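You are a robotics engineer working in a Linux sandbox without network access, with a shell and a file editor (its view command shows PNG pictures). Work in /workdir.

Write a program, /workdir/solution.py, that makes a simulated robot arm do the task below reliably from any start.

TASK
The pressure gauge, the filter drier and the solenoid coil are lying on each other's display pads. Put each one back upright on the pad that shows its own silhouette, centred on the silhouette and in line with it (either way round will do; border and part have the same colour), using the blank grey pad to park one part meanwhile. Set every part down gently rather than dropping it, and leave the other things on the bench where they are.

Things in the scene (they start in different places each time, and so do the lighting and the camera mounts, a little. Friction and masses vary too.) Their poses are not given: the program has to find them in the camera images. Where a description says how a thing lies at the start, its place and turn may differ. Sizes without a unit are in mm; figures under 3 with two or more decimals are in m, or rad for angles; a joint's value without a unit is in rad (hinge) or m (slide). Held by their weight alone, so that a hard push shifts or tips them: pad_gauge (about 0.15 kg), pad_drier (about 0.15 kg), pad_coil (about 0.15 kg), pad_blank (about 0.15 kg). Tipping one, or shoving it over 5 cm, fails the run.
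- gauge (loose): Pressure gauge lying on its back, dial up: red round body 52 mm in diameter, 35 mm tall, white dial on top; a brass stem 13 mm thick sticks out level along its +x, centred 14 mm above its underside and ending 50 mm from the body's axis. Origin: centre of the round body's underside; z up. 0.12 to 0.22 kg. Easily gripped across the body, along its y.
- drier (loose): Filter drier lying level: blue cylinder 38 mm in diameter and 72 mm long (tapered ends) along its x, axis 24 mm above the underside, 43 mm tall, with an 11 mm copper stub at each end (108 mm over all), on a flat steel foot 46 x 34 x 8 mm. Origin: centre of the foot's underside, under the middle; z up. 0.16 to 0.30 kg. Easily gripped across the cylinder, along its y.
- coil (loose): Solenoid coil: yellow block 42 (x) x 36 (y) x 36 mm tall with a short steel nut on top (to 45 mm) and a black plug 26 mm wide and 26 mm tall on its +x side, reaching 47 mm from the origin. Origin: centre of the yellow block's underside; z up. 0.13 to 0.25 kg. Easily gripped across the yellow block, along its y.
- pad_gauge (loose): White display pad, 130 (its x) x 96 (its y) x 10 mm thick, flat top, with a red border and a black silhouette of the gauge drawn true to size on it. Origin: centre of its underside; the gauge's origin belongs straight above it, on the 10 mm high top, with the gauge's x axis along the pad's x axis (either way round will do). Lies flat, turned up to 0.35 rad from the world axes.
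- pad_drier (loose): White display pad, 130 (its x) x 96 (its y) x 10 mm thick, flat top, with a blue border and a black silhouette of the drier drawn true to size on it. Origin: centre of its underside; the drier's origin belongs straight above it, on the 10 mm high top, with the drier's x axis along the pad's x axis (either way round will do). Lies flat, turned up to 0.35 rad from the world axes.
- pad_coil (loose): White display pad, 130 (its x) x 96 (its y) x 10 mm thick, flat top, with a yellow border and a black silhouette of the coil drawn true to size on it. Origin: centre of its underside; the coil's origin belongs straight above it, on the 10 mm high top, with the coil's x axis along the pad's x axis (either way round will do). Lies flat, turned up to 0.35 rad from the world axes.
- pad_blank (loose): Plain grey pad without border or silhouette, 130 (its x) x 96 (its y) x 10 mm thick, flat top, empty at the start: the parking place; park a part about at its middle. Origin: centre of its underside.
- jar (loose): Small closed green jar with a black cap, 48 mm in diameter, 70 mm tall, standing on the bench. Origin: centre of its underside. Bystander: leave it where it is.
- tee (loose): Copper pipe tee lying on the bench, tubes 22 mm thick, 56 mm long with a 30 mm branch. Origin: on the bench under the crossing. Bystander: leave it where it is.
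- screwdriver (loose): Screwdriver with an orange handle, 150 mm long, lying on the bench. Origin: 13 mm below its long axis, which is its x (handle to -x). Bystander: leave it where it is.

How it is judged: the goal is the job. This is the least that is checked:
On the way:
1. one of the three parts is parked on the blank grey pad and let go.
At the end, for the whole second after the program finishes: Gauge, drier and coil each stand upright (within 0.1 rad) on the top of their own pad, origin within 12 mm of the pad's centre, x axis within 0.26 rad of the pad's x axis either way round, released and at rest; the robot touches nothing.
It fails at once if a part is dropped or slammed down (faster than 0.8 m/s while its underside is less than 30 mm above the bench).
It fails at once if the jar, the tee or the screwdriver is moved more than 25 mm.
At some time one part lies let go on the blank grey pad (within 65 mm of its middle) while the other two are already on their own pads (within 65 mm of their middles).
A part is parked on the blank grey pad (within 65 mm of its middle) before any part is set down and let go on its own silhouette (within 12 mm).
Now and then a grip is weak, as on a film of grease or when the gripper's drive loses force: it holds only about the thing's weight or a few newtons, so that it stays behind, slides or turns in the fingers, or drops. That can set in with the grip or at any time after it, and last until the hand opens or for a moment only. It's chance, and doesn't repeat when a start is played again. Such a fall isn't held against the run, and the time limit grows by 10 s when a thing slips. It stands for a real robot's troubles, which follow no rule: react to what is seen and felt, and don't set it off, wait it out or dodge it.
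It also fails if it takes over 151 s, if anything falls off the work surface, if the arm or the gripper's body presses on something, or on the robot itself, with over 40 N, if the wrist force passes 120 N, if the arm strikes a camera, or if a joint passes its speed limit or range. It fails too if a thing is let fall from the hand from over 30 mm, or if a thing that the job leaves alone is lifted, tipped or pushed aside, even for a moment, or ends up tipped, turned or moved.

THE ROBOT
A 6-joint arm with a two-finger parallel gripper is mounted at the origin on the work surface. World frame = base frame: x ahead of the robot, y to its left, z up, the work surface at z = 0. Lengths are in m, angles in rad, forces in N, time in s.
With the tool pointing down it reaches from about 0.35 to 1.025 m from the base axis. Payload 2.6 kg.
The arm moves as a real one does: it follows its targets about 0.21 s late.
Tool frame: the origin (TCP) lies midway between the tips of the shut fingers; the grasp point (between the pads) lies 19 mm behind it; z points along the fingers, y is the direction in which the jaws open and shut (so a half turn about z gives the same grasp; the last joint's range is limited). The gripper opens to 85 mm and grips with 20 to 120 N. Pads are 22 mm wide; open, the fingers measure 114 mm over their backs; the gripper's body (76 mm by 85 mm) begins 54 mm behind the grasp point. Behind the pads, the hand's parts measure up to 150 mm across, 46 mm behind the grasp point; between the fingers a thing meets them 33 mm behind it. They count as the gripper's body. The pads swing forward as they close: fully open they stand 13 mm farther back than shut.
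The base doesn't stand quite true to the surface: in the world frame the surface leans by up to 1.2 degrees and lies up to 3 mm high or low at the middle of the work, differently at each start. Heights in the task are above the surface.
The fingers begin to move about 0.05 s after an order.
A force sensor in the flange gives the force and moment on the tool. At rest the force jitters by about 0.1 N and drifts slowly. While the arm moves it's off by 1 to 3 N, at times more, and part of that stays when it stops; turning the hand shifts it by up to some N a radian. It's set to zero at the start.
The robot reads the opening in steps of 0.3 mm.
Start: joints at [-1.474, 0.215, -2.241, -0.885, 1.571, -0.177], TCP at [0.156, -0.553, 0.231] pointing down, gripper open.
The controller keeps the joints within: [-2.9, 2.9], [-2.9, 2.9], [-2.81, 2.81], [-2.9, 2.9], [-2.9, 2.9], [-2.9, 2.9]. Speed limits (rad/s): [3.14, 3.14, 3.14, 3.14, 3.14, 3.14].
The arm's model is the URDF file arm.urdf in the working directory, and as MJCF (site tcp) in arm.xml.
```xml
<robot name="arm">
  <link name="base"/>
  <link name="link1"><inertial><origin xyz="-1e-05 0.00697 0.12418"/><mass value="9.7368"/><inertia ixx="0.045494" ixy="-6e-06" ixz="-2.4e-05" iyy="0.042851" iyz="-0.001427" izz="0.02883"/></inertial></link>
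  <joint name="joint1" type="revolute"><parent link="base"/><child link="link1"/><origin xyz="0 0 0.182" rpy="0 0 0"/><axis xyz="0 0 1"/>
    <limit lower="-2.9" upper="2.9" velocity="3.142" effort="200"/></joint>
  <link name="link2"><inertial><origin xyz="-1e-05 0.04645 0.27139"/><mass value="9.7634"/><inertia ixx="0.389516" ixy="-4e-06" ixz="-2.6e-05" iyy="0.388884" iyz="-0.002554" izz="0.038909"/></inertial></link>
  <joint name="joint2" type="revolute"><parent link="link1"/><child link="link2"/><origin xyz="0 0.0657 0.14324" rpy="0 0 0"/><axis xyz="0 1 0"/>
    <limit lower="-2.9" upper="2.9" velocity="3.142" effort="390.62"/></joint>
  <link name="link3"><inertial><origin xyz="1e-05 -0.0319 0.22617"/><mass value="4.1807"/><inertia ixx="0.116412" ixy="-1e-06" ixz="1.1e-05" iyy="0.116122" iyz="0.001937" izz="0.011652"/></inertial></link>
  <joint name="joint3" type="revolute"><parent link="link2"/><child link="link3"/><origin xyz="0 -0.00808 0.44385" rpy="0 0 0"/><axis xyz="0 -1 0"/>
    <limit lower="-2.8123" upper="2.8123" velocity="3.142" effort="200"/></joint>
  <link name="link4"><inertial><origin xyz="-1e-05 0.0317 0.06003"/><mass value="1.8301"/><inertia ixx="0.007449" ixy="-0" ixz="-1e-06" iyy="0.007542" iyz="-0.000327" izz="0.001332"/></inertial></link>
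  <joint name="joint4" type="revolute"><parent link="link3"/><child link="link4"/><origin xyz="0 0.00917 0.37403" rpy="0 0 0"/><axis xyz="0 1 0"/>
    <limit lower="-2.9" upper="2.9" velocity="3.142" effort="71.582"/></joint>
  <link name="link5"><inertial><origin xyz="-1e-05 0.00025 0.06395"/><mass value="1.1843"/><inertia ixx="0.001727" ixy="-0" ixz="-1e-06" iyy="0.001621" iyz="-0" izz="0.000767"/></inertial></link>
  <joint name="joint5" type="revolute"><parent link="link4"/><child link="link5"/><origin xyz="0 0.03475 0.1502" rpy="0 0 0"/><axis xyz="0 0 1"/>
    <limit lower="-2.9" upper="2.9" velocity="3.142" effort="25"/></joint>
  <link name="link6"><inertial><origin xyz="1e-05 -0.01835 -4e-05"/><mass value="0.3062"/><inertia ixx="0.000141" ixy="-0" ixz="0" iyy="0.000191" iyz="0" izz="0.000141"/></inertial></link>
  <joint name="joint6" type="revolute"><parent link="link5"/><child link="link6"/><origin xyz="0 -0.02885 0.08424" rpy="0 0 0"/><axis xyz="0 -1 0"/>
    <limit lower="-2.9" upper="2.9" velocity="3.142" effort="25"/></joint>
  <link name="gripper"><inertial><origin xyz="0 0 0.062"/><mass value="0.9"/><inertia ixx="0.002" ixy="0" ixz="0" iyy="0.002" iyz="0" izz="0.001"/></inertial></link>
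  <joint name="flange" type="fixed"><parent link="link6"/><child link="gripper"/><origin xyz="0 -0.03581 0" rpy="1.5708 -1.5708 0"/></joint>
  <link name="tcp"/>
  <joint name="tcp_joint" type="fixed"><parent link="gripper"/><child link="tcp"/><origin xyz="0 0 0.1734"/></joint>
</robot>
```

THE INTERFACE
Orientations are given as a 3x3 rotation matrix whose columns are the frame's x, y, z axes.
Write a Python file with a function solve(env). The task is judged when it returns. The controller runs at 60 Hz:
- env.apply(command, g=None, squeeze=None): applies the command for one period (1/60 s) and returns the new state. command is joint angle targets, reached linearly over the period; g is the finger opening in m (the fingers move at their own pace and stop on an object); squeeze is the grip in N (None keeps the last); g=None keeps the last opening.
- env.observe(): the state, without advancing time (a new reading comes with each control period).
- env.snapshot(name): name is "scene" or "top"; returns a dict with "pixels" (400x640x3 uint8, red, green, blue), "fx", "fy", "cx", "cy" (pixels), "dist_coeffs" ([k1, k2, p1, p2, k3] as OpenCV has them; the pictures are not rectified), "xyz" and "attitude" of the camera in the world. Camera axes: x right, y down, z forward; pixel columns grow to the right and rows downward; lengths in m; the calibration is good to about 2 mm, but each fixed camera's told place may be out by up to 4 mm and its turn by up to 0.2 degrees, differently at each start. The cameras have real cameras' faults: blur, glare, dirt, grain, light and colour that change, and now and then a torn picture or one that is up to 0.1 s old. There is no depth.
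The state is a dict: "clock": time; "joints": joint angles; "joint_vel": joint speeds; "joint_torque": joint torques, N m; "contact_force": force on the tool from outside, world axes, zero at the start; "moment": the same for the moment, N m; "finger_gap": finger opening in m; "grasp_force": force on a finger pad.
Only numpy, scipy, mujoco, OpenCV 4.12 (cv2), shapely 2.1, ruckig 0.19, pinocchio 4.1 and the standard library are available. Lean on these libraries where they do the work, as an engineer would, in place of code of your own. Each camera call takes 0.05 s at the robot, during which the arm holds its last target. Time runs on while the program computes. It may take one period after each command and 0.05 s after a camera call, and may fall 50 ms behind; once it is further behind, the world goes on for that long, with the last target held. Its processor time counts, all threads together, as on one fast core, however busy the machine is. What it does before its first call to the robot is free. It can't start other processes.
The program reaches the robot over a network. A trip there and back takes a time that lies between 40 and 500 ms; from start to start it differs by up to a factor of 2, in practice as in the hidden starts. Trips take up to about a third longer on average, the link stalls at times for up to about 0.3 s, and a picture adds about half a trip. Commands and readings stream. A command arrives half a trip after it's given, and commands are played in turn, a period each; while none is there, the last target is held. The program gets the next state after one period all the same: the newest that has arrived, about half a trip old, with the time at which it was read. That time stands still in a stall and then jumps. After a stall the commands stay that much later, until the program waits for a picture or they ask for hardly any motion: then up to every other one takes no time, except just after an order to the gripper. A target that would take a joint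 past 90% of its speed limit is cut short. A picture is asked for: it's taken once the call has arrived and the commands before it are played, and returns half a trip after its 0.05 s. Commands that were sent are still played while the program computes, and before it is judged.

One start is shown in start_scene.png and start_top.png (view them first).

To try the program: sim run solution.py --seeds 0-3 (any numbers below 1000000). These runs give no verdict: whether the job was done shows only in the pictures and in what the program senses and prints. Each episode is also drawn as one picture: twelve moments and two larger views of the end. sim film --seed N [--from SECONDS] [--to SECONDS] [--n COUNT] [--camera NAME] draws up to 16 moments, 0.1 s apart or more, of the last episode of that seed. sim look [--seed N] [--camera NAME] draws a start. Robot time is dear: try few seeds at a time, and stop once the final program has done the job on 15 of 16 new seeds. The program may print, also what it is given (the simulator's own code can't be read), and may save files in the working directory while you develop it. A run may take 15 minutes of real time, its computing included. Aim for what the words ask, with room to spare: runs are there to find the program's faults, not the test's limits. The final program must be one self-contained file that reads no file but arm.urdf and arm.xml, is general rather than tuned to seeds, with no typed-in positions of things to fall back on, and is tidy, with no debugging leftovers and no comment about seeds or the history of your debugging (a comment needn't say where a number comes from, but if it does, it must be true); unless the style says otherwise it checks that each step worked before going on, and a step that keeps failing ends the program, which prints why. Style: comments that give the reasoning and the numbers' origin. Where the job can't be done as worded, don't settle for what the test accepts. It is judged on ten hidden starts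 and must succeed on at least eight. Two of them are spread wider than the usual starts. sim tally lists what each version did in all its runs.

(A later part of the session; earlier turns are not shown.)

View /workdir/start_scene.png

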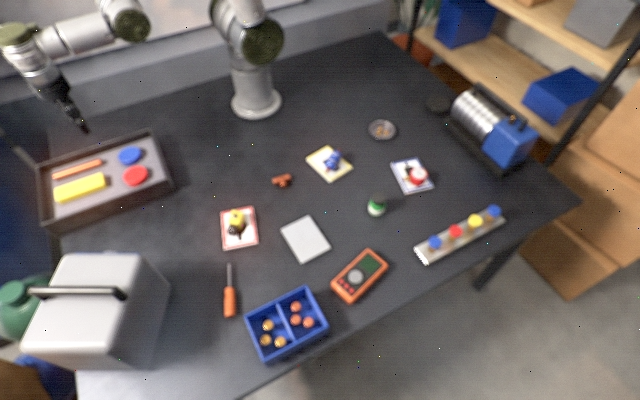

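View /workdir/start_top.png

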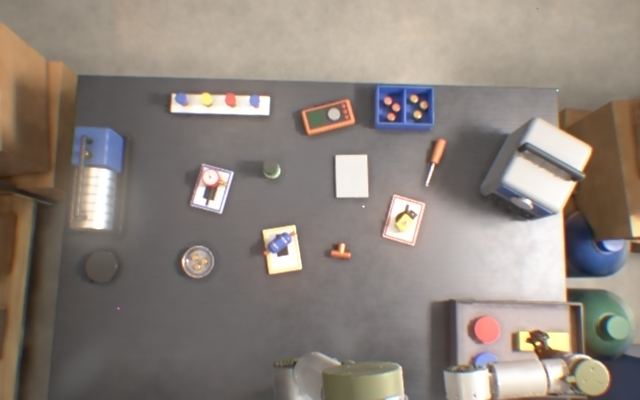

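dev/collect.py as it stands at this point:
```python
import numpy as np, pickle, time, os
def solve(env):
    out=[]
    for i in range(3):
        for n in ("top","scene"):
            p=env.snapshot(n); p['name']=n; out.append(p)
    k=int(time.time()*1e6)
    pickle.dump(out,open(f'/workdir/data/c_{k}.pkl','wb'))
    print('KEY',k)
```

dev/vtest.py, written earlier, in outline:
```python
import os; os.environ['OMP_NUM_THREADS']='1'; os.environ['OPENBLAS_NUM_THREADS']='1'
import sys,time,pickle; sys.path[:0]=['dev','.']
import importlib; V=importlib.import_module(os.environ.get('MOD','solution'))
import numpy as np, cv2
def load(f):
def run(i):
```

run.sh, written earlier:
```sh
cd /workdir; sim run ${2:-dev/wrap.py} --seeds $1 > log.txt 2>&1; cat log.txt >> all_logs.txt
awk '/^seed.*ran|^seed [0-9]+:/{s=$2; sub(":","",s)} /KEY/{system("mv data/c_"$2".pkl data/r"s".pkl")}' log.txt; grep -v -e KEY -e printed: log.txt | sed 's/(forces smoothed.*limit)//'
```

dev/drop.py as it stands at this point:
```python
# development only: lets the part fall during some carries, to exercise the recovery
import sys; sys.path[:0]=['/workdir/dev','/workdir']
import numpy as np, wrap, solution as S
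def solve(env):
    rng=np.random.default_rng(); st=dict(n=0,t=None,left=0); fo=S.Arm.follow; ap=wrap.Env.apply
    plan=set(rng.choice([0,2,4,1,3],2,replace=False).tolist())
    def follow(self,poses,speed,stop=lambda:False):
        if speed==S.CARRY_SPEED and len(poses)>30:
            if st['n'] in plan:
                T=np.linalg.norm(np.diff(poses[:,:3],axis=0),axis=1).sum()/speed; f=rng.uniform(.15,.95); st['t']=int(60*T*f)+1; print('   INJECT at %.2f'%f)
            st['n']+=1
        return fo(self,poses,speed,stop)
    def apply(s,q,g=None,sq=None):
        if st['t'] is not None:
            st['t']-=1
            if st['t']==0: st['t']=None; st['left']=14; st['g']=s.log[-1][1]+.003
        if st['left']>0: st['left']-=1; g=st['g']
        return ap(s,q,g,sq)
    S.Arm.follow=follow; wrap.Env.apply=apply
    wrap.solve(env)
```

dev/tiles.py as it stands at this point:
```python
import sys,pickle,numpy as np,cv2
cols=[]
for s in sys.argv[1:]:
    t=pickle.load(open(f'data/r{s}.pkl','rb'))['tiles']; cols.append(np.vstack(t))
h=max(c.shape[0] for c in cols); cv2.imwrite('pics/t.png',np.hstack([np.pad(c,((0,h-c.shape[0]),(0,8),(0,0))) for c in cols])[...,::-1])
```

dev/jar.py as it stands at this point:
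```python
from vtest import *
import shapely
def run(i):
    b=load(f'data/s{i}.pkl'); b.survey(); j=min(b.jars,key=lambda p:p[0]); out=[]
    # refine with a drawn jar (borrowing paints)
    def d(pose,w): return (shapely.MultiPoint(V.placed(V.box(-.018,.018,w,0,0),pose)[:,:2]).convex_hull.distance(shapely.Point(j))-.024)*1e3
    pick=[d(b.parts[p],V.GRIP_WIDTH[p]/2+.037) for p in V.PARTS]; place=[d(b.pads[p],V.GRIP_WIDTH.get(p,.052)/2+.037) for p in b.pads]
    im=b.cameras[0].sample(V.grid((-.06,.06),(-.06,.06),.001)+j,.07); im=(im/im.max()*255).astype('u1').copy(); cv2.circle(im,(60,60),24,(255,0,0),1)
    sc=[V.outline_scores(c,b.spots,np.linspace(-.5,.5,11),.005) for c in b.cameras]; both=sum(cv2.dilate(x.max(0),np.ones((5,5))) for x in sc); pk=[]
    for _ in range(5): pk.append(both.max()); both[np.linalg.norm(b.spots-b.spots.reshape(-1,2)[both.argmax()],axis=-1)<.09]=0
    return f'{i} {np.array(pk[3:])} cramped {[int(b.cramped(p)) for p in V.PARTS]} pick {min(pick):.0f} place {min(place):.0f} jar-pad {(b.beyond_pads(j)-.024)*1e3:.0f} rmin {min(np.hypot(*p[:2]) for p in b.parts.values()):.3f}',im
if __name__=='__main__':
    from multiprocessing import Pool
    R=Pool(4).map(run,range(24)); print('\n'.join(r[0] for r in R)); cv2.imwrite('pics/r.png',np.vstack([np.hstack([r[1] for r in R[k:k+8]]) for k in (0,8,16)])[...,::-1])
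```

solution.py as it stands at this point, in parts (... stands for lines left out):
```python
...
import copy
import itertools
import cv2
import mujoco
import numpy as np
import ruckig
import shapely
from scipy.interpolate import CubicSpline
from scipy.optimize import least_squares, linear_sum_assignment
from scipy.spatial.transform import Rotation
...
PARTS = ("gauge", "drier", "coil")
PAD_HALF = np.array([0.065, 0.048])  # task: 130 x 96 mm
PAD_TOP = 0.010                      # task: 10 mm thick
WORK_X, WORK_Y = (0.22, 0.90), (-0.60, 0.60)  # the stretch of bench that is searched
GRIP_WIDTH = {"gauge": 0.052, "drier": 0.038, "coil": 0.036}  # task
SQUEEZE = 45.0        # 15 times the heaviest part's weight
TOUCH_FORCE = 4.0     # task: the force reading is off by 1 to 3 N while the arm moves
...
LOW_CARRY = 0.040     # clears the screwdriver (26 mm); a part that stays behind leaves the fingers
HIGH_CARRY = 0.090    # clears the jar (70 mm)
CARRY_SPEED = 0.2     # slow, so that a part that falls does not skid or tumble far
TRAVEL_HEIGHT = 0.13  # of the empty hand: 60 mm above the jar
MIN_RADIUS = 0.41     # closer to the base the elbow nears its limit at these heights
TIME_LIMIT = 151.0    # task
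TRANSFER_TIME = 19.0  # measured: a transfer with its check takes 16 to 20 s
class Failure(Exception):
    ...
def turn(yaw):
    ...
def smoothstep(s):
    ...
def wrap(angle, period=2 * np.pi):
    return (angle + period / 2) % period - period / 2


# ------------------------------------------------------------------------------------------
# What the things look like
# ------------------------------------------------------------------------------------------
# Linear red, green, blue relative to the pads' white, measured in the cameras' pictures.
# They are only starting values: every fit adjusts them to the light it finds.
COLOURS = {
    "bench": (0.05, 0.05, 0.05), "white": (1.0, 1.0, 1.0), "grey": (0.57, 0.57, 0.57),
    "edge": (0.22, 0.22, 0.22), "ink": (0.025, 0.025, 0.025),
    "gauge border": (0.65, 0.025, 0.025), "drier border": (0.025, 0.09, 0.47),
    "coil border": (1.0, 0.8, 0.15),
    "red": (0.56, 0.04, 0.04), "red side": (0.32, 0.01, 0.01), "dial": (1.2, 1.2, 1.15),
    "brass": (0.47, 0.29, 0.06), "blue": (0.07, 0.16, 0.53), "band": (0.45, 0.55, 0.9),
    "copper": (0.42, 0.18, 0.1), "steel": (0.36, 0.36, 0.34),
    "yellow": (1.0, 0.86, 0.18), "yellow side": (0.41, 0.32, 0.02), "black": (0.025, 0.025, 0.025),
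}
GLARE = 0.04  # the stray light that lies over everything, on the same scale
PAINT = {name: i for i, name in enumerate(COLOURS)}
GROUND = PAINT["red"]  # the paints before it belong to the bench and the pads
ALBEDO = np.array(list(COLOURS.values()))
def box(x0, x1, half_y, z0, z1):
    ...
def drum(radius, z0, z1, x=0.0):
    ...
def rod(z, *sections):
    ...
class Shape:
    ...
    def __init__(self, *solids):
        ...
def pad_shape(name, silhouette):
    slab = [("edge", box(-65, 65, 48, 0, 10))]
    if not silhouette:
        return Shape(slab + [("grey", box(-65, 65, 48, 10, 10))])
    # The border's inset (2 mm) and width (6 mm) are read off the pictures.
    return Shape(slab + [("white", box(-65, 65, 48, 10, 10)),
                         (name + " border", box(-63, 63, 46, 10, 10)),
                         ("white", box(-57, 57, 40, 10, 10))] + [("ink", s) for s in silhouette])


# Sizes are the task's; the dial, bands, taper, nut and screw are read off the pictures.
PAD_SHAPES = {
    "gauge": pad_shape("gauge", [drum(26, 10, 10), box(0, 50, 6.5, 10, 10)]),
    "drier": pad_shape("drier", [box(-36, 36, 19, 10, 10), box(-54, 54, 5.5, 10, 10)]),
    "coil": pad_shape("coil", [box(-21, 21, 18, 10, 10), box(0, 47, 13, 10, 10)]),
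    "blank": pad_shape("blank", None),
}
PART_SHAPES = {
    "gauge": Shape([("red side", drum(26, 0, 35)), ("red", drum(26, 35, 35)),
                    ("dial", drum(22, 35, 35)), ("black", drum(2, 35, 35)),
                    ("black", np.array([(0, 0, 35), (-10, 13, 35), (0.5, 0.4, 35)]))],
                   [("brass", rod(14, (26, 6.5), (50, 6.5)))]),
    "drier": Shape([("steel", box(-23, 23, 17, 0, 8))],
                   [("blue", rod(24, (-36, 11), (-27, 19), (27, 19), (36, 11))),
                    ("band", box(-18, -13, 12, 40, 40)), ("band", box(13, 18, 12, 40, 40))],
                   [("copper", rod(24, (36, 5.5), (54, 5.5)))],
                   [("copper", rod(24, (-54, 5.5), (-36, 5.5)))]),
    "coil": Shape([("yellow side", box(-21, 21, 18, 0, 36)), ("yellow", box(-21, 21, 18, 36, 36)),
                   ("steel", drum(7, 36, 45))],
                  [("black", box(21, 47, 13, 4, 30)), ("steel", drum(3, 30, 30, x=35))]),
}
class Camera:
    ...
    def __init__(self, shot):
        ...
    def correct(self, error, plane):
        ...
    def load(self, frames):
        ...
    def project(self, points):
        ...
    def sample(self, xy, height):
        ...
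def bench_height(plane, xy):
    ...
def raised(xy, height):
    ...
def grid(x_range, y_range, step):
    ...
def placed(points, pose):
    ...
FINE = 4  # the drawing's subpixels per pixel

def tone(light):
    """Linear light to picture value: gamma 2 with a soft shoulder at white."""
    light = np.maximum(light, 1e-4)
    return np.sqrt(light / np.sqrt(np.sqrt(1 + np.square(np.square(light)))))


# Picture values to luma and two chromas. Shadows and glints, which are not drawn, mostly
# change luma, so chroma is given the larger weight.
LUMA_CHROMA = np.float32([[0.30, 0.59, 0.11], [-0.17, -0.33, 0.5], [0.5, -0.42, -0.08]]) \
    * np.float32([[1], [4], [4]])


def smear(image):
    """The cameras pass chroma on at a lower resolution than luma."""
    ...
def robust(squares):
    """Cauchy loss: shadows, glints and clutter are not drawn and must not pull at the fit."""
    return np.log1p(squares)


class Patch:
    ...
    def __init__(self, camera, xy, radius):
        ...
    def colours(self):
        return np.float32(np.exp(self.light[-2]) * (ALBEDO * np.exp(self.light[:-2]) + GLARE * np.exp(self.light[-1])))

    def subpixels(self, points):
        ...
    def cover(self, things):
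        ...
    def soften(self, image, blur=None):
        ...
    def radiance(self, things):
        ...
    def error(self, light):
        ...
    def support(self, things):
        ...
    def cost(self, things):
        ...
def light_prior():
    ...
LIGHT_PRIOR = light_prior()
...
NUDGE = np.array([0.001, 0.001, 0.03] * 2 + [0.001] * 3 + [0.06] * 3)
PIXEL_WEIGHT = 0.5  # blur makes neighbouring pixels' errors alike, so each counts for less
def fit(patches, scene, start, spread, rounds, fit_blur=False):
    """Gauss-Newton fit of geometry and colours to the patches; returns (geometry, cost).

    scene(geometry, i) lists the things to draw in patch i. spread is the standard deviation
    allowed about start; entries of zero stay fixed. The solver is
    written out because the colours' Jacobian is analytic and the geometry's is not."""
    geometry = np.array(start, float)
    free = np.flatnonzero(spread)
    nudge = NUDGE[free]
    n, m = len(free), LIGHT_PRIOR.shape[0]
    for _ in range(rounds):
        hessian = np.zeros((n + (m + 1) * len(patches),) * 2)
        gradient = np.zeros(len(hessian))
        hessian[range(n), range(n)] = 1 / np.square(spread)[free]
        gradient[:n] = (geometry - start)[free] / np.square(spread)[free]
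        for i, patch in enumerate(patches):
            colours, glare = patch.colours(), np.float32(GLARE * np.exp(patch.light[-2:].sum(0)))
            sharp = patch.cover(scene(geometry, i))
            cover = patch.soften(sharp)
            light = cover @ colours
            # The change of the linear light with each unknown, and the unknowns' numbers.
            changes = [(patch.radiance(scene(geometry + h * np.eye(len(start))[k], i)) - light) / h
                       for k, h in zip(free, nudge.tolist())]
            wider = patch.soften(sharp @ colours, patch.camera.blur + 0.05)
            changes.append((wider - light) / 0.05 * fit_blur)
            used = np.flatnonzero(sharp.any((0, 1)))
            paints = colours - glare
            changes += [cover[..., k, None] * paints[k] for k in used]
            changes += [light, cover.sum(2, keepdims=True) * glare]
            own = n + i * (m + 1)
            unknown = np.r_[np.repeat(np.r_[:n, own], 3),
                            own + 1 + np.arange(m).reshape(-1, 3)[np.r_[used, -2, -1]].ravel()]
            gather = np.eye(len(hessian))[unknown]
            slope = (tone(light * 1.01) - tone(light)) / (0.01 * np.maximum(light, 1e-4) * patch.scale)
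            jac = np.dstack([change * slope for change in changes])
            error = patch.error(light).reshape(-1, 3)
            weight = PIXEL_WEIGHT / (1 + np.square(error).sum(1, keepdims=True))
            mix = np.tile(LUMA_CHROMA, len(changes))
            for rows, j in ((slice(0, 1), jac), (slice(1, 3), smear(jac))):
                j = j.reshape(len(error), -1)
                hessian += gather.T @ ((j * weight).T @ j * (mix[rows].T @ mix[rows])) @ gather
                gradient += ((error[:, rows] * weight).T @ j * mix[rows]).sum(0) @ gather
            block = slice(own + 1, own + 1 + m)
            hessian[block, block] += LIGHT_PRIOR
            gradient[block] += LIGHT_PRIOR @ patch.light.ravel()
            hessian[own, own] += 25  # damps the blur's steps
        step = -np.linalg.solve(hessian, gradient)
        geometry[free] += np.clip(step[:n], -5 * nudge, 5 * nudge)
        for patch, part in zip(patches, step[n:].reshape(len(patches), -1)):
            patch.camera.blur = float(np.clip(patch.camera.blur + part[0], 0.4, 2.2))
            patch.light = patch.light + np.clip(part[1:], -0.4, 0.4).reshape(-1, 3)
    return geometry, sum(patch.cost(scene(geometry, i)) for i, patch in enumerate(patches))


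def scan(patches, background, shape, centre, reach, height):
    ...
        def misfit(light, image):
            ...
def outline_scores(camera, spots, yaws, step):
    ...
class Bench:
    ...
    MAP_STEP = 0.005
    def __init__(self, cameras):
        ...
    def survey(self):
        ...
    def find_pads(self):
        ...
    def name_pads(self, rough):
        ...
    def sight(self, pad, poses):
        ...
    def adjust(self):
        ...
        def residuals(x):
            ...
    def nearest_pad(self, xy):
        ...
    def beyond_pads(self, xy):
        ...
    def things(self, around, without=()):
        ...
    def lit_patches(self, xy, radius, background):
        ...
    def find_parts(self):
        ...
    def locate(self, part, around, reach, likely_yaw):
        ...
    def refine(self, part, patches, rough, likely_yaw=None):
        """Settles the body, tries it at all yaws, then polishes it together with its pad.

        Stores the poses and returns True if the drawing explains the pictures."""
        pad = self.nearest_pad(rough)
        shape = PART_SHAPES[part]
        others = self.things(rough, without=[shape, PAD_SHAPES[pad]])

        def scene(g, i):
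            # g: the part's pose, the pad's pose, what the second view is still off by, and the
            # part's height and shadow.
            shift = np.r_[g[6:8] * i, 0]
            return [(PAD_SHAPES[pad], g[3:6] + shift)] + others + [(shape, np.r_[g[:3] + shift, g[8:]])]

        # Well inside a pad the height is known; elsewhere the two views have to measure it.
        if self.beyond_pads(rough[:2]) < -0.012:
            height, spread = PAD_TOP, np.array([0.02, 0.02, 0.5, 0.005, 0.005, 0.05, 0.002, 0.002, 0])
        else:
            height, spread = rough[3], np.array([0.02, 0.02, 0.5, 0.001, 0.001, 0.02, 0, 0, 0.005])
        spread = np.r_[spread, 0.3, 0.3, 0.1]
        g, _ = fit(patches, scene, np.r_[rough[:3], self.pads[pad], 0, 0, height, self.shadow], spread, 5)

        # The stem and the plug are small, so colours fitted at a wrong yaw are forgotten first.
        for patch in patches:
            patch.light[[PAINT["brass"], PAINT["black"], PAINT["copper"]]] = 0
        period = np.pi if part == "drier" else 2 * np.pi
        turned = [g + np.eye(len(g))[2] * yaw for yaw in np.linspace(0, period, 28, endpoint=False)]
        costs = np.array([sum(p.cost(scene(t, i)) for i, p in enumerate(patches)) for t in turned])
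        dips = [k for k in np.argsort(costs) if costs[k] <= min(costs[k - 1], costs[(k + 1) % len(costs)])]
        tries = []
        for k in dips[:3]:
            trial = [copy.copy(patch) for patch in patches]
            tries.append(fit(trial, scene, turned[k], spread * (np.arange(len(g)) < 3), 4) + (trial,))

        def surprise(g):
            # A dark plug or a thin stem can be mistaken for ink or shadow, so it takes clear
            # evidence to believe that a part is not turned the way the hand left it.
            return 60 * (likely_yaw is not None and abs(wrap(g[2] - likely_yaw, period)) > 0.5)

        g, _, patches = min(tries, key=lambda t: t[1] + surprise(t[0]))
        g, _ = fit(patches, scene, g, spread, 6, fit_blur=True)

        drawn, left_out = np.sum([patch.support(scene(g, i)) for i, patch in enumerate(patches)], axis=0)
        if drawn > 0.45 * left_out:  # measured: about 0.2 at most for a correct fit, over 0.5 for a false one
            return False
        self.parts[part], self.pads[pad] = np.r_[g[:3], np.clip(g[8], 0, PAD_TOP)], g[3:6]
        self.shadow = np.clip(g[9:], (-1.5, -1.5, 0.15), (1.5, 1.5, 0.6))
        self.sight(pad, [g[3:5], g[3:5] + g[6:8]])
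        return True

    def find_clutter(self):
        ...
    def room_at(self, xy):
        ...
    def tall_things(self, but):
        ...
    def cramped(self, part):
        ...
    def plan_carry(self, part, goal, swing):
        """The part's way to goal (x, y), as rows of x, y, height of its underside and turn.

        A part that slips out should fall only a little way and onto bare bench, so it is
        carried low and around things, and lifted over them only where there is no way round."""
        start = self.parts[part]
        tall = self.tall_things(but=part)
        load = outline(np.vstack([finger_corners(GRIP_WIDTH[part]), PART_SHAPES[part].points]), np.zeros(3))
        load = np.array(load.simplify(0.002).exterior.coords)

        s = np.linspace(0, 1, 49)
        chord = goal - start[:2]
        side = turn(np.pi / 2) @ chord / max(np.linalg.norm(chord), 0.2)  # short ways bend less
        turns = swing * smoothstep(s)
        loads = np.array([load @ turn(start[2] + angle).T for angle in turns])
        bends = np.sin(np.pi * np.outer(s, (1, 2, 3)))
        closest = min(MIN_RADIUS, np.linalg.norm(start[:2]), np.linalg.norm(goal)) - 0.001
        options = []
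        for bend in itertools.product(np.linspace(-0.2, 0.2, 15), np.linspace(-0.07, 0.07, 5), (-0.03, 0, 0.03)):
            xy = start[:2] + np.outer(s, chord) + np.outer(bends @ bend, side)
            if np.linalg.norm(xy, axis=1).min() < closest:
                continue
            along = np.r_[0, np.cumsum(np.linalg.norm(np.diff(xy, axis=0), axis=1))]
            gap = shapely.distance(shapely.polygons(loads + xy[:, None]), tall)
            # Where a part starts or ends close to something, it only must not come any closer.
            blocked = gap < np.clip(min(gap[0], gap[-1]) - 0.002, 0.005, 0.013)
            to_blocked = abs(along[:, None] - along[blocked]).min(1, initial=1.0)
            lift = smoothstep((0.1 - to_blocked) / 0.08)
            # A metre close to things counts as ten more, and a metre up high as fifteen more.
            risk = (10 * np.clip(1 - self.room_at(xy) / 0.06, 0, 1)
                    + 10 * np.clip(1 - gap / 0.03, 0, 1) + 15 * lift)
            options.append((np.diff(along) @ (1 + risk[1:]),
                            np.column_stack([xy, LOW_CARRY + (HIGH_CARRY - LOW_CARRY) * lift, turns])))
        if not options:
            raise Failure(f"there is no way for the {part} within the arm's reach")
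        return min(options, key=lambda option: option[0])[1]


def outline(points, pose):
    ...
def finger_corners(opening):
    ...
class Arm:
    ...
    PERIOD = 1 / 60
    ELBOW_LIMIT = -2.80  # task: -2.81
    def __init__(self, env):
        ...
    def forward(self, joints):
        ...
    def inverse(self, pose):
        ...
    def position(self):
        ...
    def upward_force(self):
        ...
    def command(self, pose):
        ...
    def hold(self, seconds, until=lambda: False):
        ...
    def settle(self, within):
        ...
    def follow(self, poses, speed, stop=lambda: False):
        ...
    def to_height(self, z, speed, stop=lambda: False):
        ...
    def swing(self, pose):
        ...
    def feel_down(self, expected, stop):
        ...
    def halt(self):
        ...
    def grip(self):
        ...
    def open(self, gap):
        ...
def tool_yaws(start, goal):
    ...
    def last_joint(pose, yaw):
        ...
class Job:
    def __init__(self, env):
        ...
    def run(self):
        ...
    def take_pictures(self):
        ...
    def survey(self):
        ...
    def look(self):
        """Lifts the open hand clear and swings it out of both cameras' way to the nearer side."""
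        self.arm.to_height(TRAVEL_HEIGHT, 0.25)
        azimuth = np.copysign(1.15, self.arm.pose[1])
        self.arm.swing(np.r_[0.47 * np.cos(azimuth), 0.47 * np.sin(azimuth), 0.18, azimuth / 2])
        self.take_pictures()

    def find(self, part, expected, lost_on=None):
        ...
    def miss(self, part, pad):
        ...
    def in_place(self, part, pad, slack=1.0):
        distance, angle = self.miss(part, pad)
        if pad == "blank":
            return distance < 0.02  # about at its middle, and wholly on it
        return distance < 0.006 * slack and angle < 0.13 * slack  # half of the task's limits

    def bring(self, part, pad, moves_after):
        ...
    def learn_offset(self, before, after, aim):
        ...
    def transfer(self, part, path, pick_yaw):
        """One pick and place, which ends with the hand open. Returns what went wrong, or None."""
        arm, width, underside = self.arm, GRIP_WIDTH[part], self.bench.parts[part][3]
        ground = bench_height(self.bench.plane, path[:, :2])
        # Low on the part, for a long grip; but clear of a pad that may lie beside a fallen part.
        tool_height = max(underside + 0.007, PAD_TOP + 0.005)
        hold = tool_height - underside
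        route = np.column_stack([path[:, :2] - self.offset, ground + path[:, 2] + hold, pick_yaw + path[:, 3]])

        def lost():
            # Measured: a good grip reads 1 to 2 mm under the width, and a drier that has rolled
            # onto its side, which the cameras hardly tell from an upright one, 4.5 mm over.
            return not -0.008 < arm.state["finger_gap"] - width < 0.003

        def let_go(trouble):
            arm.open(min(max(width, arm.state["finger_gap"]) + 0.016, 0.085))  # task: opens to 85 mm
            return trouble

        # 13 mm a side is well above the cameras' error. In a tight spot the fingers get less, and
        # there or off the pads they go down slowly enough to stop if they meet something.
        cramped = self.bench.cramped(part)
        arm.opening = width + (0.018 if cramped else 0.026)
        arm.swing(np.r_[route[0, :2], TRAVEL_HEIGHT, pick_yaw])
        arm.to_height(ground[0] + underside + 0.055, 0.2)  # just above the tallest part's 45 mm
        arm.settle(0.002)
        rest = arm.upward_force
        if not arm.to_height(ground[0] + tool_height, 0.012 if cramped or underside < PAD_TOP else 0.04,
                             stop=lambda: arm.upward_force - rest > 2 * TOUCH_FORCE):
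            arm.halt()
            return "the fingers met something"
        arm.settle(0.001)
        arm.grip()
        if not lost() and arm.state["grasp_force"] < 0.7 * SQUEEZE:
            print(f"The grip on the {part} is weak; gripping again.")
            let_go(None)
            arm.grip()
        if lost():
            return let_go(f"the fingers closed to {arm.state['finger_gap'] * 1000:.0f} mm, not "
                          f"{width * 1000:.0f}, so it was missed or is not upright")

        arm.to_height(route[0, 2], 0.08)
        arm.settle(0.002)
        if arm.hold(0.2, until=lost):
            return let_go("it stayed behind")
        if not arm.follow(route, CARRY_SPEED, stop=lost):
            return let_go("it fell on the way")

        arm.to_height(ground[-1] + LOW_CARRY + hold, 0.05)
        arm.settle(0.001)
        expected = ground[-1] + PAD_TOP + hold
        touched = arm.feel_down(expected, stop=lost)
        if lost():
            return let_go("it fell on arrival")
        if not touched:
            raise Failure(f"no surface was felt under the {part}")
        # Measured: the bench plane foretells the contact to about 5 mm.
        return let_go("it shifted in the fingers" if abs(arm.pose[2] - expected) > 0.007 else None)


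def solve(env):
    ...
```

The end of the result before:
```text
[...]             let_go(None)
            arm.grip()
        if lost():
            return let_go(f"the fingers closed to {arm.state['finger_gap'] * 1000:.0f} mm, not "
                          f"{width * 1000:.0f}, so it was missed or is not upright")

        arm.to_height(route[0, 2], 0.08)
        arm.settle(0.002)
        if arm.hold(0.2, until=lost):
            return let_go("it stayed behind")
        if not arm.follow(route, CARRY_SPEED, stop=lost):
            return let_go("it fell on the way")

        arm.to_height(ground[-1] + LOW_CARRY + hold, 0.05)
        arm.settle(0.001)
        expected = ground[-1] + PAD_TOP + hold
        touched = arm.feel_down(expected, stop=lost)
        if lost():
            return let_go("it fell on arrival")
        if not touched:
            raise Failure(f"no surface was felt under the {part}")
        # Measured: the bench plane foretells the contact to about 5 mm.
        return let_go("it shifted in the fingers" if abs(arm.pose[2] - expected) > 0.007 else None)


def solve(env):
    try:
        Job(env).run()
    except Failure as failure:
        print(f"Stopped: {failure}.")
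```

```bash
cd /workdir; python - <<'E'
s=open('solution.py').read()
def rep(a,b):
    global s
    assert s.count(a)==1,(s.count(a),a); s=s.replace(a,b)
def between(a,b,new):
    global s
    i=s.index(a); j=s.index(b,i); s=s[:i]+new+s[j:]
between("        def lost():","        # 13 mm a side",'''        def lost():
            return arm.state["finger_gap"] < width - 0.008

        def empty():
            return arm.state["finger_gap"] < 0.004

        def let_go(trouble):
            arm.open(min(max(width, arm.state["finger_gap"]) + 0.016, 0.085))  # task: opens to 85 mm
            return trouble

        def abandon(trouble):
            # The fingers may have caught the part again by an edge or the nut. Then it is put
            # down on the spot, not let fall.
            if not arm.hold(0.6, until=empty):
                arm.feel_down(bench_height(self.bench.plane, arm.pose[:2]) + tool_height, stop=empty)
            return let_go(trouble)

''')
between('        if lost():\n            return let_go(f"the fingers closed',"        arm.to_height(ground[-1]",'''        # Measured: a good grip reads 1 to 2 mm under the width, and a drier that has rolled onto
        # its side, which the cameras hardly tell from an upright one, 4.5 mm over.
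        if lost() or arm.state["finger_gap"] > width + 0.003:
            return let_go(f"the fingers closed to {arm.state['finger_gap'] * 1000:.0f} mm, not "
                          f"{width * 1000:.0f}, so it was missed or is not upright")

        arm.to_height(route[0, 2], 0.08, stop=lost)
        arm.settle(0.002)
        if arm.hold(0.2, until=lost):
            return abandon("it stayed behind")
        if not arm.follow(route, CARRY_SPEED, stop=lost):
            return abandon("it fell on the way")

''')
rep('return let_go("it fell on arrival")','return abandon("it fell on arrival")')
rep("        route = np.column_stack([path[:, :2] - self.offset, ground + path[:, 2] + hold, pick_yaw + path[:, 3]])","        route = np.column_stack([path[:, :2] - self.offset, ground + path[:, 2] + hold,\n                                 pick_yaw + path[:, 3]])")
rep("        return np.float32(np.exp(self.light[-2]) * (ALBEDO * np.exp(self.light[:-2]) + GLARE * np.exp(self.light[-1])))","        factors = np.exp(self.light)\n        return np.float32(factors[-2] * (ALBEDO * factors[:-2] + GLARE * factors[-1]))")
rep("        for bend in itertools.product(np.linspace(-0.2, 0.2, 15), np.linspace(-0.07, 0.07, 5), (-0.03, 0, 0.03)):","        for bend in itertools.product(np.linspace(-0.2, 0.2, 15), np.linspace(-0.07, 0.07, 5),\n                                      (-0.03, 0, 0.03)):")
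rep("        bends = np.sin(np.pi * np.outer(s, (1, 2, 3)))\n","        bends = np.sin(np.pi * np.outer(s, (1, 2, 3)))  # the ways tried: the chord plus these waves\n")
rep("Shadows and glints, which are not drawn, mostly\n# change luma,","Shading and glints, which are not drawn, mostly\n# change luma,")
rep("Cauchy loss: shadows, glints and clutter","Cauchy loss: glints and clutter")
rep("entries of zero stay fixed. The solver is\n    written out because the colours' Jacobian","entries of zero stay fixed. The solver is written out because the\n    colours' Jacobian")
rep("# about at its middle, and wholly on it","# about at its middle, with the gauge's body wholly on it")
rep("        if drawn > 0.45 * left_out:  # measured: about 0.2 at most for a correct fit, over 0.5 for a false one\n","        # Measured: a correct fit leaves up to about 0.2 of the error, a false one over 0.5.\n        if drawn > 0.45 * left_out:\n")
rep("            return distance < 0.02","            return distance < 0.02")
rep('''        azimuth = np.copysign(1.15, self.arm.pose[1])
''','''        # 1.15 rad is beyond the outermost pads, and at 0.47 m the hand stays short of the
        # equipment at the bench's ends.
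        azimuth = np.copysign(1.15, self.arm.pose[1])
''')
open('solution.py','w').write(s)
t=open('dev/drop.py').read()
t=t.replace("st['left']=14;","st['left']=int(rng.integers(2,7)); print('   for',st['left']);")
open('dev/drop.py','w').write(t)
E
sh dev/run.sh 12-15 dev/drop.py
```

```text
seed 12: ran (118.42 s, 10.11 s of it while the program computed)
  peaks : {'wrist_N': 10.43, 'joint_speed': 0.5}
     13.5 s: gauge to the blank pad: it stayed behind; 278.5 mm and 0.98 rad off
       touch +1.5 mm, 3.7 s
     31.4 s: gauge to the blank pad: set down; 4.0 mm and 0.00 rad off
       INJECT at 0.35
       for 6
     43.9 s: drier to the drier pad: it fell on the way; 418.6 mm and 0.43 rad off
       touch +3.3 mm, 3.7 s
     65.1 s: drier to the drier pad: set down; 1.7 mm and 0.02 rad off
       touch +1.5 mm, 3.8 s
     82.1 s: coil to the coil pad: set down; 1.1 mm and 0.02 rad off
       INJECT at 0.86
       for 6
     95.1 s: gauge to the gauge pad: it fell on the way; 125.1 mm and 0.08 rad off
       touch +1.5 mm, 3.8 s
    114.0 s: gauge to the gauge pad: set down; 1.2 mm and 0.04 rad off
    Done: each part is on its own pad.
seed 13: ran (105.76 s, 9.17 s of it while the program computed)
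  peaks : {'wrist_N': 18.09, 'joint_speed': 0.35}
       touch +2.9 mm, 3.3 s
     20.7 s: gauge to the blank pad: set down; 3.3 mm and 0.00 rad off
       touch -0.8 mm, 4.1 s
     37.8 s: drier to the drier pad: set down; 1.1 mm and 0.00 rad off
       INJECT at 0.81
       for 3
       touch +20.6 mm, 1.7 s
     53.3 s: coil to the coil pad: it shifted in the fingers; 1.0 mm and 0.02 rad off
       INJECT at 0.95
       for 4
       touch +30.5 mm, 1.8 s
     66.9 s: coil to the coil pad: it fell on the way; 7.7 mm and 0.01 rad off
       touch +0.4 mm, 4.0 s
     82.8 s: coil to the coil pad: set down; 0.4 mm and 0.03 rad off
       touch -1.4 mm, 4.2 s
    101.4 s: gauge to the gauge pad: set down; 0.8 mm and 0.00 rad off
    Done: each part is on its own pad.
seed 14: ran (102.27 s, 8.43 s of it while the program computed)
  peaks : {'wrist_N': 9.44, 'joint_speed': 0.49}
       INJECT at 0.83
       for 3
       touch +13.9 mm, 2.0 s
     17.5 s: gauge to the blank pad: it shifted in the fingers; 3.5 mm and 0.01 rad off
       touch +0.8 mm, 3.9 s
     32.3 s: gauge to the blank pad: set down; 3.9 mm and 0.01 rad off
       touch -1.0 mm, 4.1 s
     50.7 s: drier to the drier pad: set down; 2.0 mm and 0.02 rad off
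       touch +0.4 mm, 3.7 s
     67.6 s: coil to the coil pad: set down; 1.7 mm and 0.05 rad off
       INJECT at 0.36
       for 6
     79.7 s: gauge to the gauge pad: it fell on the way; 242.8 mm and 0.30 rad off
       touch +2.1 mm, 3.7 s
     98.4 s: gauge to the gauge pad: set down; 1.4 mm and 0.02 rad off
    Done: each part is on its own pad.
seed 15: ran (102.56 s, 9.03 s of it while the program computed)
  peaks : {'wrist_N': 15.05, 'joint_speed': 0.38}
       touch +3.3 mm, 3.3 s
     21.5 s: gauge to the blank pad: set down; 2.1 mm and 0.04 rad off
       touch -1.1 mm, 4.2 s
     39.5 s: drier to the drier pad: set down; 1.0 mm and 0.03 rad off
       INJECT at 0.93
       for 3
       touch +17.2 mm, 1.8 s
     53.9 s: coil to the coil pad: it shifted in the fingers; 0.7 mm and 0.03 rad off
       INJECT at 0.33
       for 6
     64.8 s: coil to the coil pad: it fell on the way; 20.1 mm and 0.04 rad off
       touch +0.6 mm, 4.7 s
     80.6 s: coil to the coil pad: set down; 0.4 mm and 0.00 rad off
       touch -0.5 mm, 4.2 s
     98.3 s: gauge to the gauge pad: set down; 0.3 mm and 0.04 rad off
    Done: each part is on its own pad.
seed 12 drawn, picture: /workdir/pics/film_49_12.png
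seed 13 drawn, picture: /workdir/pics/film_49_13.png
seed 14 drawn, picture: /workdir/pics/film_49_14.png
seed 15 drawn, picture: /workdir/pics/film_49_15.png
4 run
```

```bash
cd /workdir; md5sum solution.py; sh dev/run.sh 1000-1007 solution.py
```

```text
a310fbec9e3304c912ab66b0a3e8203d  solution.py
seed 1000: ran (77.44 s, 7.46 s of it while the program computed)
  peaks : {'wrist_N': 8.73, 'joint_speed': 0.36}
     21.3 s: gauge to the blank pad: set down; 0.6 mm and 0.01 rad off
     38.3 s: drier to the drier pad: set down; 0.4 mm and 0.00 rad off
     55.7 s: coil to the coil pad: set down; 0.2 mm and 0.01 rad off
     73.1 s: gauge to the gauge pad: set down; 1.2 mm and 0.01 rad off
    Done: each part is on its own pad.
seed 1001: ran (93.48 s, 7.16 s of it while the program computed)
  peaks : {'wrist_N': 8.06, 'joint_speed': 0.34}
     21.9 s: gauge to the blank pad: set down; 3.4 mm and 0.13 rad off
    The grip on the drier is weak; gripping again.
     41.2 s: drier to the drier pad: set down; 1.4 mm and 0.02 rad off
     57.0 s: coil to the coil pad: set down; 1.1 mm and 0.05 rad off
     74.0 s: gauge to the gauge pad: set down; 0.8 mm and 0.21 rad off
     89.4 s: gauge to the gauge pad: set down; 1.0 mm and 0.03 rad off
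    Done: each part is on its own pad.
seed 1002: ran (91.84 s, 8.52 s of it while the program computed)
  peaks : {'wrist_N': 8.55, 'joint_speed': 0.35}
     14.0 s: gauge to the blank pad: it stayed behind; 190.1 mm and 0.55 rad off
    The grip on the gauge is weak; gripping again.
     32.8 s: gauge to the blank pad: set down; 0.8 mm and 0.03 rad off
     50.5 s: drier to the drier pad: set down; 1.1 mm and 0.03 rad off
     70.5 s: coil to the coil pad: set down; 2.0 mm and 0.00 rad off
     87.4 s: gauge to the gauge pad: set down; 0.8 mm and 0.03 rad off
    Done: each part is on its own pad.
seed 1003: ran (80.1 s, 7.02 s of it while the program computed)
  peaks : {'wrist_N': 9.09, 'joint_speed': 0.34}
     21.2 s: gauge to the blank pad: set down; 0.7 mm and 0.00 rad off
     39.5 s: drier to the drier pad: set down; 0.9 mm and 0.00 rad off
     57.8 s: coil to the coil pad: set down; 1.5 mm and 0.07 rad off
     75.7 s: gauge to the gauge pad: set down; 0.9 mm and 0.01 rad off
    Done: each part is on its own pad.
seed 1004: ran (77.49 s, 7.28 s of it while the program computed)
  peaks : {'wrist_N': 8.81, 'joint_speed': 0.34}
     19.8 s: gauge to the blank pad: set down; 2.0 mm and 0.09 rad off
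     36.7 s: drier to the drier pad: set down; 0.5 mm and 0.01 rad off
     55.8 s: coil to the coil pad: set down; 1.0 mm and 0.02 rad off
     73.3 s: gauge to the gauge pad: set down; 0.5 mm and 0.05 rad off
    Done: each part is on its own pad.
seed 1005: ran (89.79 s, 8.73 s of it while the program computed)
  peaks : {'wrist_N': 31.17, 'joint_speed': 0.34}
     21.9 s: gauge to the blank pad: set down; 4.6 mm and 0.02 rad off
     38.7 s: drier to the drier pad: set down; 1.4 mm and 0.01 rad off
     47.3 s: coil to the coil pad: the fingers met something; 406.5 mm and 0.54 rad off
     66.6 s: coil to the coil pad: set down; 1.9 mm and 0.00 rad off
     85.2 s: gauge to the gauge pad: set down; 0.4 mm and 0.02 rad off
    Done: each part is on its own pad.
seed 1006: ran (80.01 s, 7.16 s of it while the program computed)
  peaks : {'wrist_N': 9.06, 'joint_speed': 0.34}
     21.0 s: gauge to the blank pad: set down; 4.9 mm and 0.22 rad off
     39.0 s: drier to the drier pad: set down; 3.0 mm and 0.04 rad off
     56.0 s: coil to the coil pad: set down; 1.4 mm and 0.01 rad off
     75.3 s: gauge to the gauge pad: set down; 0.8 mm and 0.04 rad off
    Done: each part is on its own pad.
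seed 1007: ran (80.92 s, 7.33 s of it while the program computed)
  peaks : {'wrist_N': 9.74, 'joint_speed': 0.37}
     20.6 s: gauge to the blank pad: set down; 1.7 mm and 0.02 rad off
     38.4 s: drier to the drier pad: set down; 1.3 mm and 0.00 rad off
     56.3 s: coil to the coil pad: set down; 1.8 mm and 0.00 rad off
     76.4 s: gauge to the gauge pad: set down; 1.3 mm and 0.08 rad off
    Done: each part is on its own pad.
seed 1000 drawn, picture: /workdir/pics/film_57_1000.png
seed 1001 drawn, picture: /workdir/pics/film_57_1001.png
seed 1002 drawn, picture: /workdir/pics/film_57_1002.png
seed 1003 drawn, picture: /workdir/pics/film_57_1003.png
seed 1004 drawn, picture: /workdir/pics/film_57_1004.png
seed 1005 drawn, picture: /workdir/pics/film_57_1005.png
seed 1006 drawn, picture: /workdir/pics/film_57_1006.png
seed 1007 drawn, picture: /workdir/pics/film_57_1007.png
8 run
```

```bash
cd /workdir; sim film --seed 1005 --from 42 --to 45.5 --n 4; sh dev/run.sh 1001,1005,1006; python - <<'E'
s=open('solution.py').read()
s=s.replace("        # Measured: a correct fit leaves",'        self.hook(part, patches, scene, g, sorted([(t[1],t[0]) for t in tries],key=lambda t:t[0]), drawn/left_out)\n        # Measured: a correct fit leaves')
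open('dev/hooked.py','w').write(s)
E
MOD=hooked python dev/replay.py 1001 1005 1006
```

View /workdir/pics/t.png

```text
picture: /workdir/pics/part_2_1005.png
seed 1001: ran (93.19 s, 7.57 s of it while the program computed)
  peaks : {'wrist_N': 7.24, 'joint_speed': 0.34}
       touch +3.3 mm, 3.4 s
     22.4 s: gauge to the blank pad: set down; 3.2 mm and 0.12 rad off
       touch -0.2 mm, 4.1 s
     40.8 s: drier to the drier pad: set down; 1.3 mm and 0.01 rad off
       touch +1.0 mm, 3.9 s
     56.5 s: coil to the coil pad: set down; 1.4 mm and 0.05 rad off
       touch -1.2 mm, 4.2 s
     74.6 s: gauge to the gauge pad: set down; 0.3 mm and 0.15 rad off
       touch +0.8 mm, 3.7 s
     89.2 s: gauge to the gauge pad: set down; 0.9 mm and 0.01 rad off
    Done: each part is on its own pad.
seed 1005: ran (89.48 s, 8.47 s of it while the program computed)
  peaks : {'wrist_N': 32.03, 'joint_speed': 0.34}
       touch -0.4 mm, 4.6 s
     21.9 s: gauge to the blank pad: set down; 4.7 mm and 0.01 rad off
       touch +2.3 mm, 3.7 s
     38.8 s: drier to the drier pad: set down; 1.6 mm and 0.00 rad off
     47.4 s: coil to the coil pad: the fingers met something; 406.3 mm and 0.55 rad off
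       touch -1.5 mm, 4.5 s
     66.6 s: coil to the coil pad: set down; 1.5 mm and 0.01 rad off
       touch +2.4 mm, 3.9 s
     85.2 s: gauge to the gauge pad: set down; 0.6 mm and 0.04 rad off
    Done: each part is on its own pad.
seed 1006: ran (80.24 s, 7.38 s of it while the program computed)
  peaks : {'wrist_N': 9.64, 'joint_speed': 0.34}
       touch +5.1 mm, 2.9 s
     21.2 s: gauge to the blank pad: set down; 3.2 mm and 0.07 rad off
       touch -1.9 mm, 4.5 s
     39.2 s: drier to the drier pad: set down; 2.1 mm and 0.05 rad off
       touch +0.7 mm, 4.1 s
     56.2 s: coil to the coil pad: set down; 0.8 mm and 0.02 rad off
       touch -0.9 mm, 4.5 s
     75.4 s: gauge to the gauge pad: set down; 1.3 mm and 0.03 rad off
    Done: each part is on its own pad.
seed 1001 drawn, picture: /workdir/pics/film_60_1001.png
seed 1005 drawn, picture: /workdir/pics/film_60_1005.png
seed 1006 drawn, picture: /workdir/pics/film_60_1006.png
3 run
1001 t 5.2 1.0 gauge [ 0.01  0.12 -0.03 -0.01] other [ 1.06 -0.75  0.01 -0.13  1.37  0.05] misfit 0.14 margin 73 
1005 t 5.5 1.1 gauge [ 0.    0.01 -0.02] other [ -1.02  -1.23  -0.    25.38 405.65   0.55] misfit 0.07 margin 0 
1006 t 5.6 1.1 gauge [ 0.04 -0.03  0.  ] other [ 1.   -1.81  0.05  0.09  0.82 -0.02] misfit 0.11 margin 116 
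rms 0.040719465084630646
```

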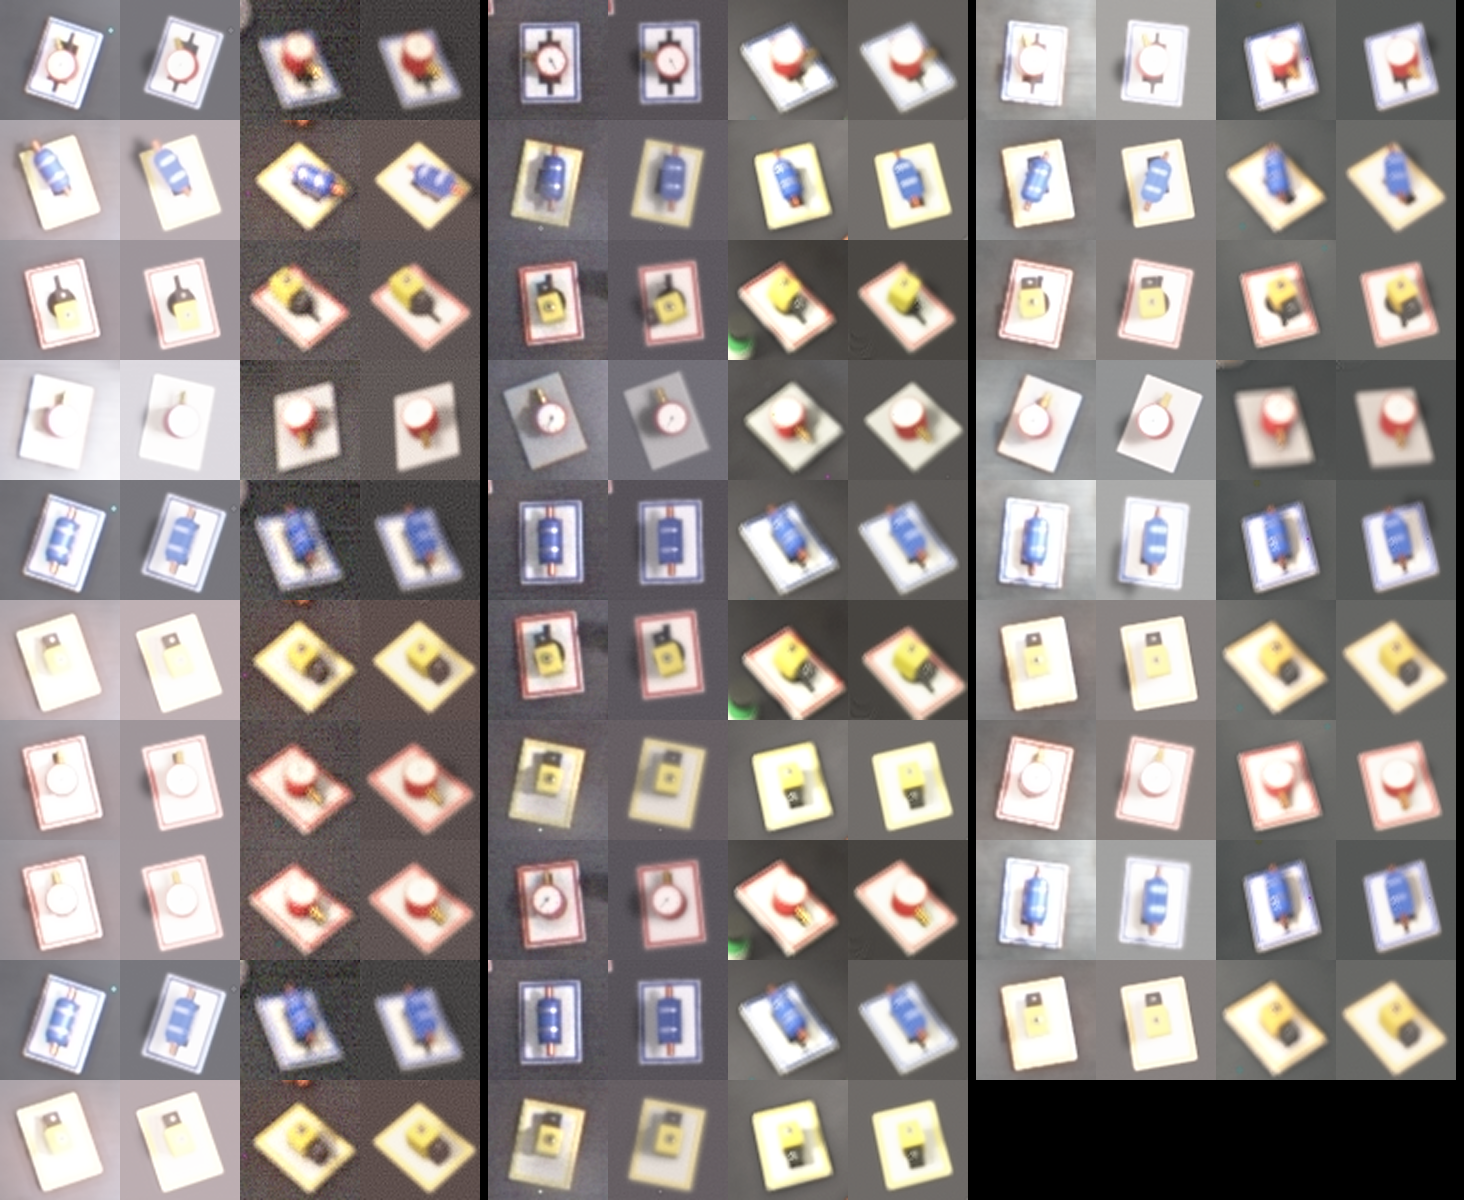

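```bash
cd /workdir; sim run dev/collect.py --seeds 24-63 > log.txt; awk '/^seed/{s=$2; sub(":","",s)} /KEY/{system("mv data/c_"$2".pkl data/s"s".pkl")}' log.txt
python - <<'E'
import pickle
for k,s in enumerate((1001,1005,1006,1005)): pickle.dump(pickle.load(open(f'data/r{s}.pkl','rb'))['shots'][:6],open(f'data/s{64+k}.pkl','wb'))
s=open('dev/hooked.py').read()
open('dev/old.py','w').write(s)
open('dev/dbg.py','w').write(s.replace("        tries = []\n","        tries = []; print(part,g.round(3),np.int32(costs-costs.min()),dips)\n"))
E
MOD=dbg python - <<'E'
import sys; sys.path.insert(0,'dev')
from vtest import *
print(run(65)[2])
E
MOD=old python dev/vtest.py 0 68 > old.txt; grep -c misfit old.txt
```

```text
gauge [ 0.5   0.1   1.76  0.51  0.11  0.01 -0.   -0.    0.01  0.04  1.14  0.63] [103 115 109 116 147 158 143 135 143 146 158 165 167 164 159 159 159 159 155 155 169 185 174 131  78  28   0  56] [np.int64(26), np.int64(2), np.int64(7), np.int64(19), np.int64(14)]
drier [ 0.62 -0.16 -0.12  0.61 -0.16 -0.23  0.    0.    0.01  0.09  0.82  0.56] [   0  130  306  450  577  669  749  834  924 1003 1071 1120 1153 1175 1193 1197 1183 1147 1097 1039  971  887  785  677  570  444  286  112] [np.int64(0)]
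coil [ 0.64  0.25  1.92  0.65  0.25  0.1   0.   -0.    0.01  0.82  0.84  0.62] [  0  36 137 201 243 245 245 292 391 486 522 513 462 427 385 417 444 410 331 220  98  50 111 195 222 192 128  53] [np.int64(0), np.int64(21), np.int64(6), np.int64(14)]
65 t -0.3 6.0 plane [-1.82 -0.01  7.26] blur [1.27 1.36]
   gauge yaw 1.27 off [-1.18 -4.72] sh [-2.12  0.03] misfit 0.02 146@1.0 171@2.1
   drier yaw -0.11 off [ 2.51 -7.97] sh [0.19 0.89] misfit 0.07 
   coil yaw 1.97 off [-13.34  -3.83] sh [ 0.28 -0.27] misfit 0.07 0@-1.6 226@1.3
204
```

```bash
cd /workdir; cat > dev/marg.py <<'E'
from vtest import *
def run(i):
    b=load(f'data/s{i}.pkl'); out={}
    def hook(part,patches,scene,g,tries,mis):
        m=[t[0]-tries[0][0] for t in tries if abs(V.wrap(t[1][2]-g[2]))>.5]; out[part]=(V.wrap(g[2]),min(m or [999]),mis,sum(p.cost(scene(g,k)) for k,p in enumerate(patches)))
    b.hook=hook
    try: b.survey()
    except V.Failure as e: print(i,e)
    return out
if __name__=='__main__':
    from multiprocessing import Pool
    R=Pool(4).map(run,range(67)); name=os.environ['MOD']; pickle.dump(R,open(f'/tmp/{name}.pkl','wb')); O=pickle.load(open('/tmp/old.pkl','rb'))
    for p in V.PARTS:
        print(name,p,'cost %.0f misfit %.2f'%(np.mean([r[p][3] for r in R]),max(r[p][2] for r in R)),sorted((round(r[p][1]),i) for i,r in enumerate(R))[:7],'changed',[i for i,r in enumerate(R) if abs(V.wrap(r[p][0]-O[i][p][0],np.pi if p=='drier' else 2*np.pi))>.3])
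E
python - <<'E'
s=open('dev/old.py').read()
a=s.replace("spread * (np.arange(len(g)) < 3), 4)","spread * np.isin(np.arange(len(g)), (0, 1, 2, 9, 10, 11)), 5)")
open('dev/va.py','w').write(a)
b=a.replace('''[("black", box(21, 47, 13, 4, 30)), ("steel", drum(3, 30, 30, x=35))]''','''[("black", box(21, 47, 13, 4, 30)), ("screw", drum(3.5, 31, 31, x=35))]''').replace('"yellow": (1.0','"screw": (0.6, 0.6, 0.6), "yellow": (1.0')
open('dev/vb.py','w').write(b)
c=b.replace('box(21, 47, 13, 4, 30)), ("screw", drum(3.5, 31, 31','box(21, 47, 13, 0, 26)), ("screw", drum(3.5, 27, 27')
open('dev/vc.py','w').write(c)
E
for m in old va vb vc; do MOD=$m python dev/marg.py; done
```

```text
old gauge cost 1364 misfit 0.08 [(6, 37), (33, 41), (38, 27), (39, 11), (52, 54), (61, 63), (73, 64)] changed []
old drier cost 1512 misfit 0.35 [(844, 57), (999, 0), (999, 1), (999, 2), (999, 3), (999, 4), (999, 5)] changed []
old coil cost 1354 misfit 0.09 [(0, 65), (36, 11), (126, 2), (185, 5), (204, 9), (215, 45), (268, 24)] changed []
va gauge cost 1356 misfit 0.08 [(3, 37), (39, 11), (39, 41), (61, 63), (65, 15), (67, 27), (75, 17)] changed [37]
va drier cost 1510 misfit 0.34 [(999, 0), (999, 1), (999, 2), (999, 3), (999, 4), (999, 5), (999, 6)] changed []
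va coil cost 1350 misfit 0.09 [(6, 11), (94, 2), (161, 5), (186, 30), (192, 9), (194, 65), (202, 45)] changed [65]
vb gauge cost 1356 misfit 0.08 [(3, 37), (39, 11), (39, 41), (61, 63), (65, 15), (67, 27), (75, 17)] changed [37]
vb drier cost 1510 misfit 0.34 [(999, 0), (999, 1), (999, 2), (999, 3), (999, 4), (999, 5), (999, 6)] changed []
vb coil cost 1350 misfit 0.11 [(3, 11), (89, 2), (156, 5), (178, 30), (188, 9), (188, 45), (191, 56)] changed [11, 65]
vc gauge cost 1356 misfit 0.08 [(3, 37), (39, 11), (39, 41), (61, 63), (65, 15), (67, 27), (75, 17)] changed [37]
vc drier cost 1510 misfit 0.34 [(999, 0), (999, 1), (999, 2), (999, 3), (999, 4), (999, 5), (999, 6)] changed []
vc coil cost 1349 misfit 0.11 [(103, 2), (112, 11), (146, 5), (175, 30), (178, 45), (181, 56), (188, 9)] changed [65]
```

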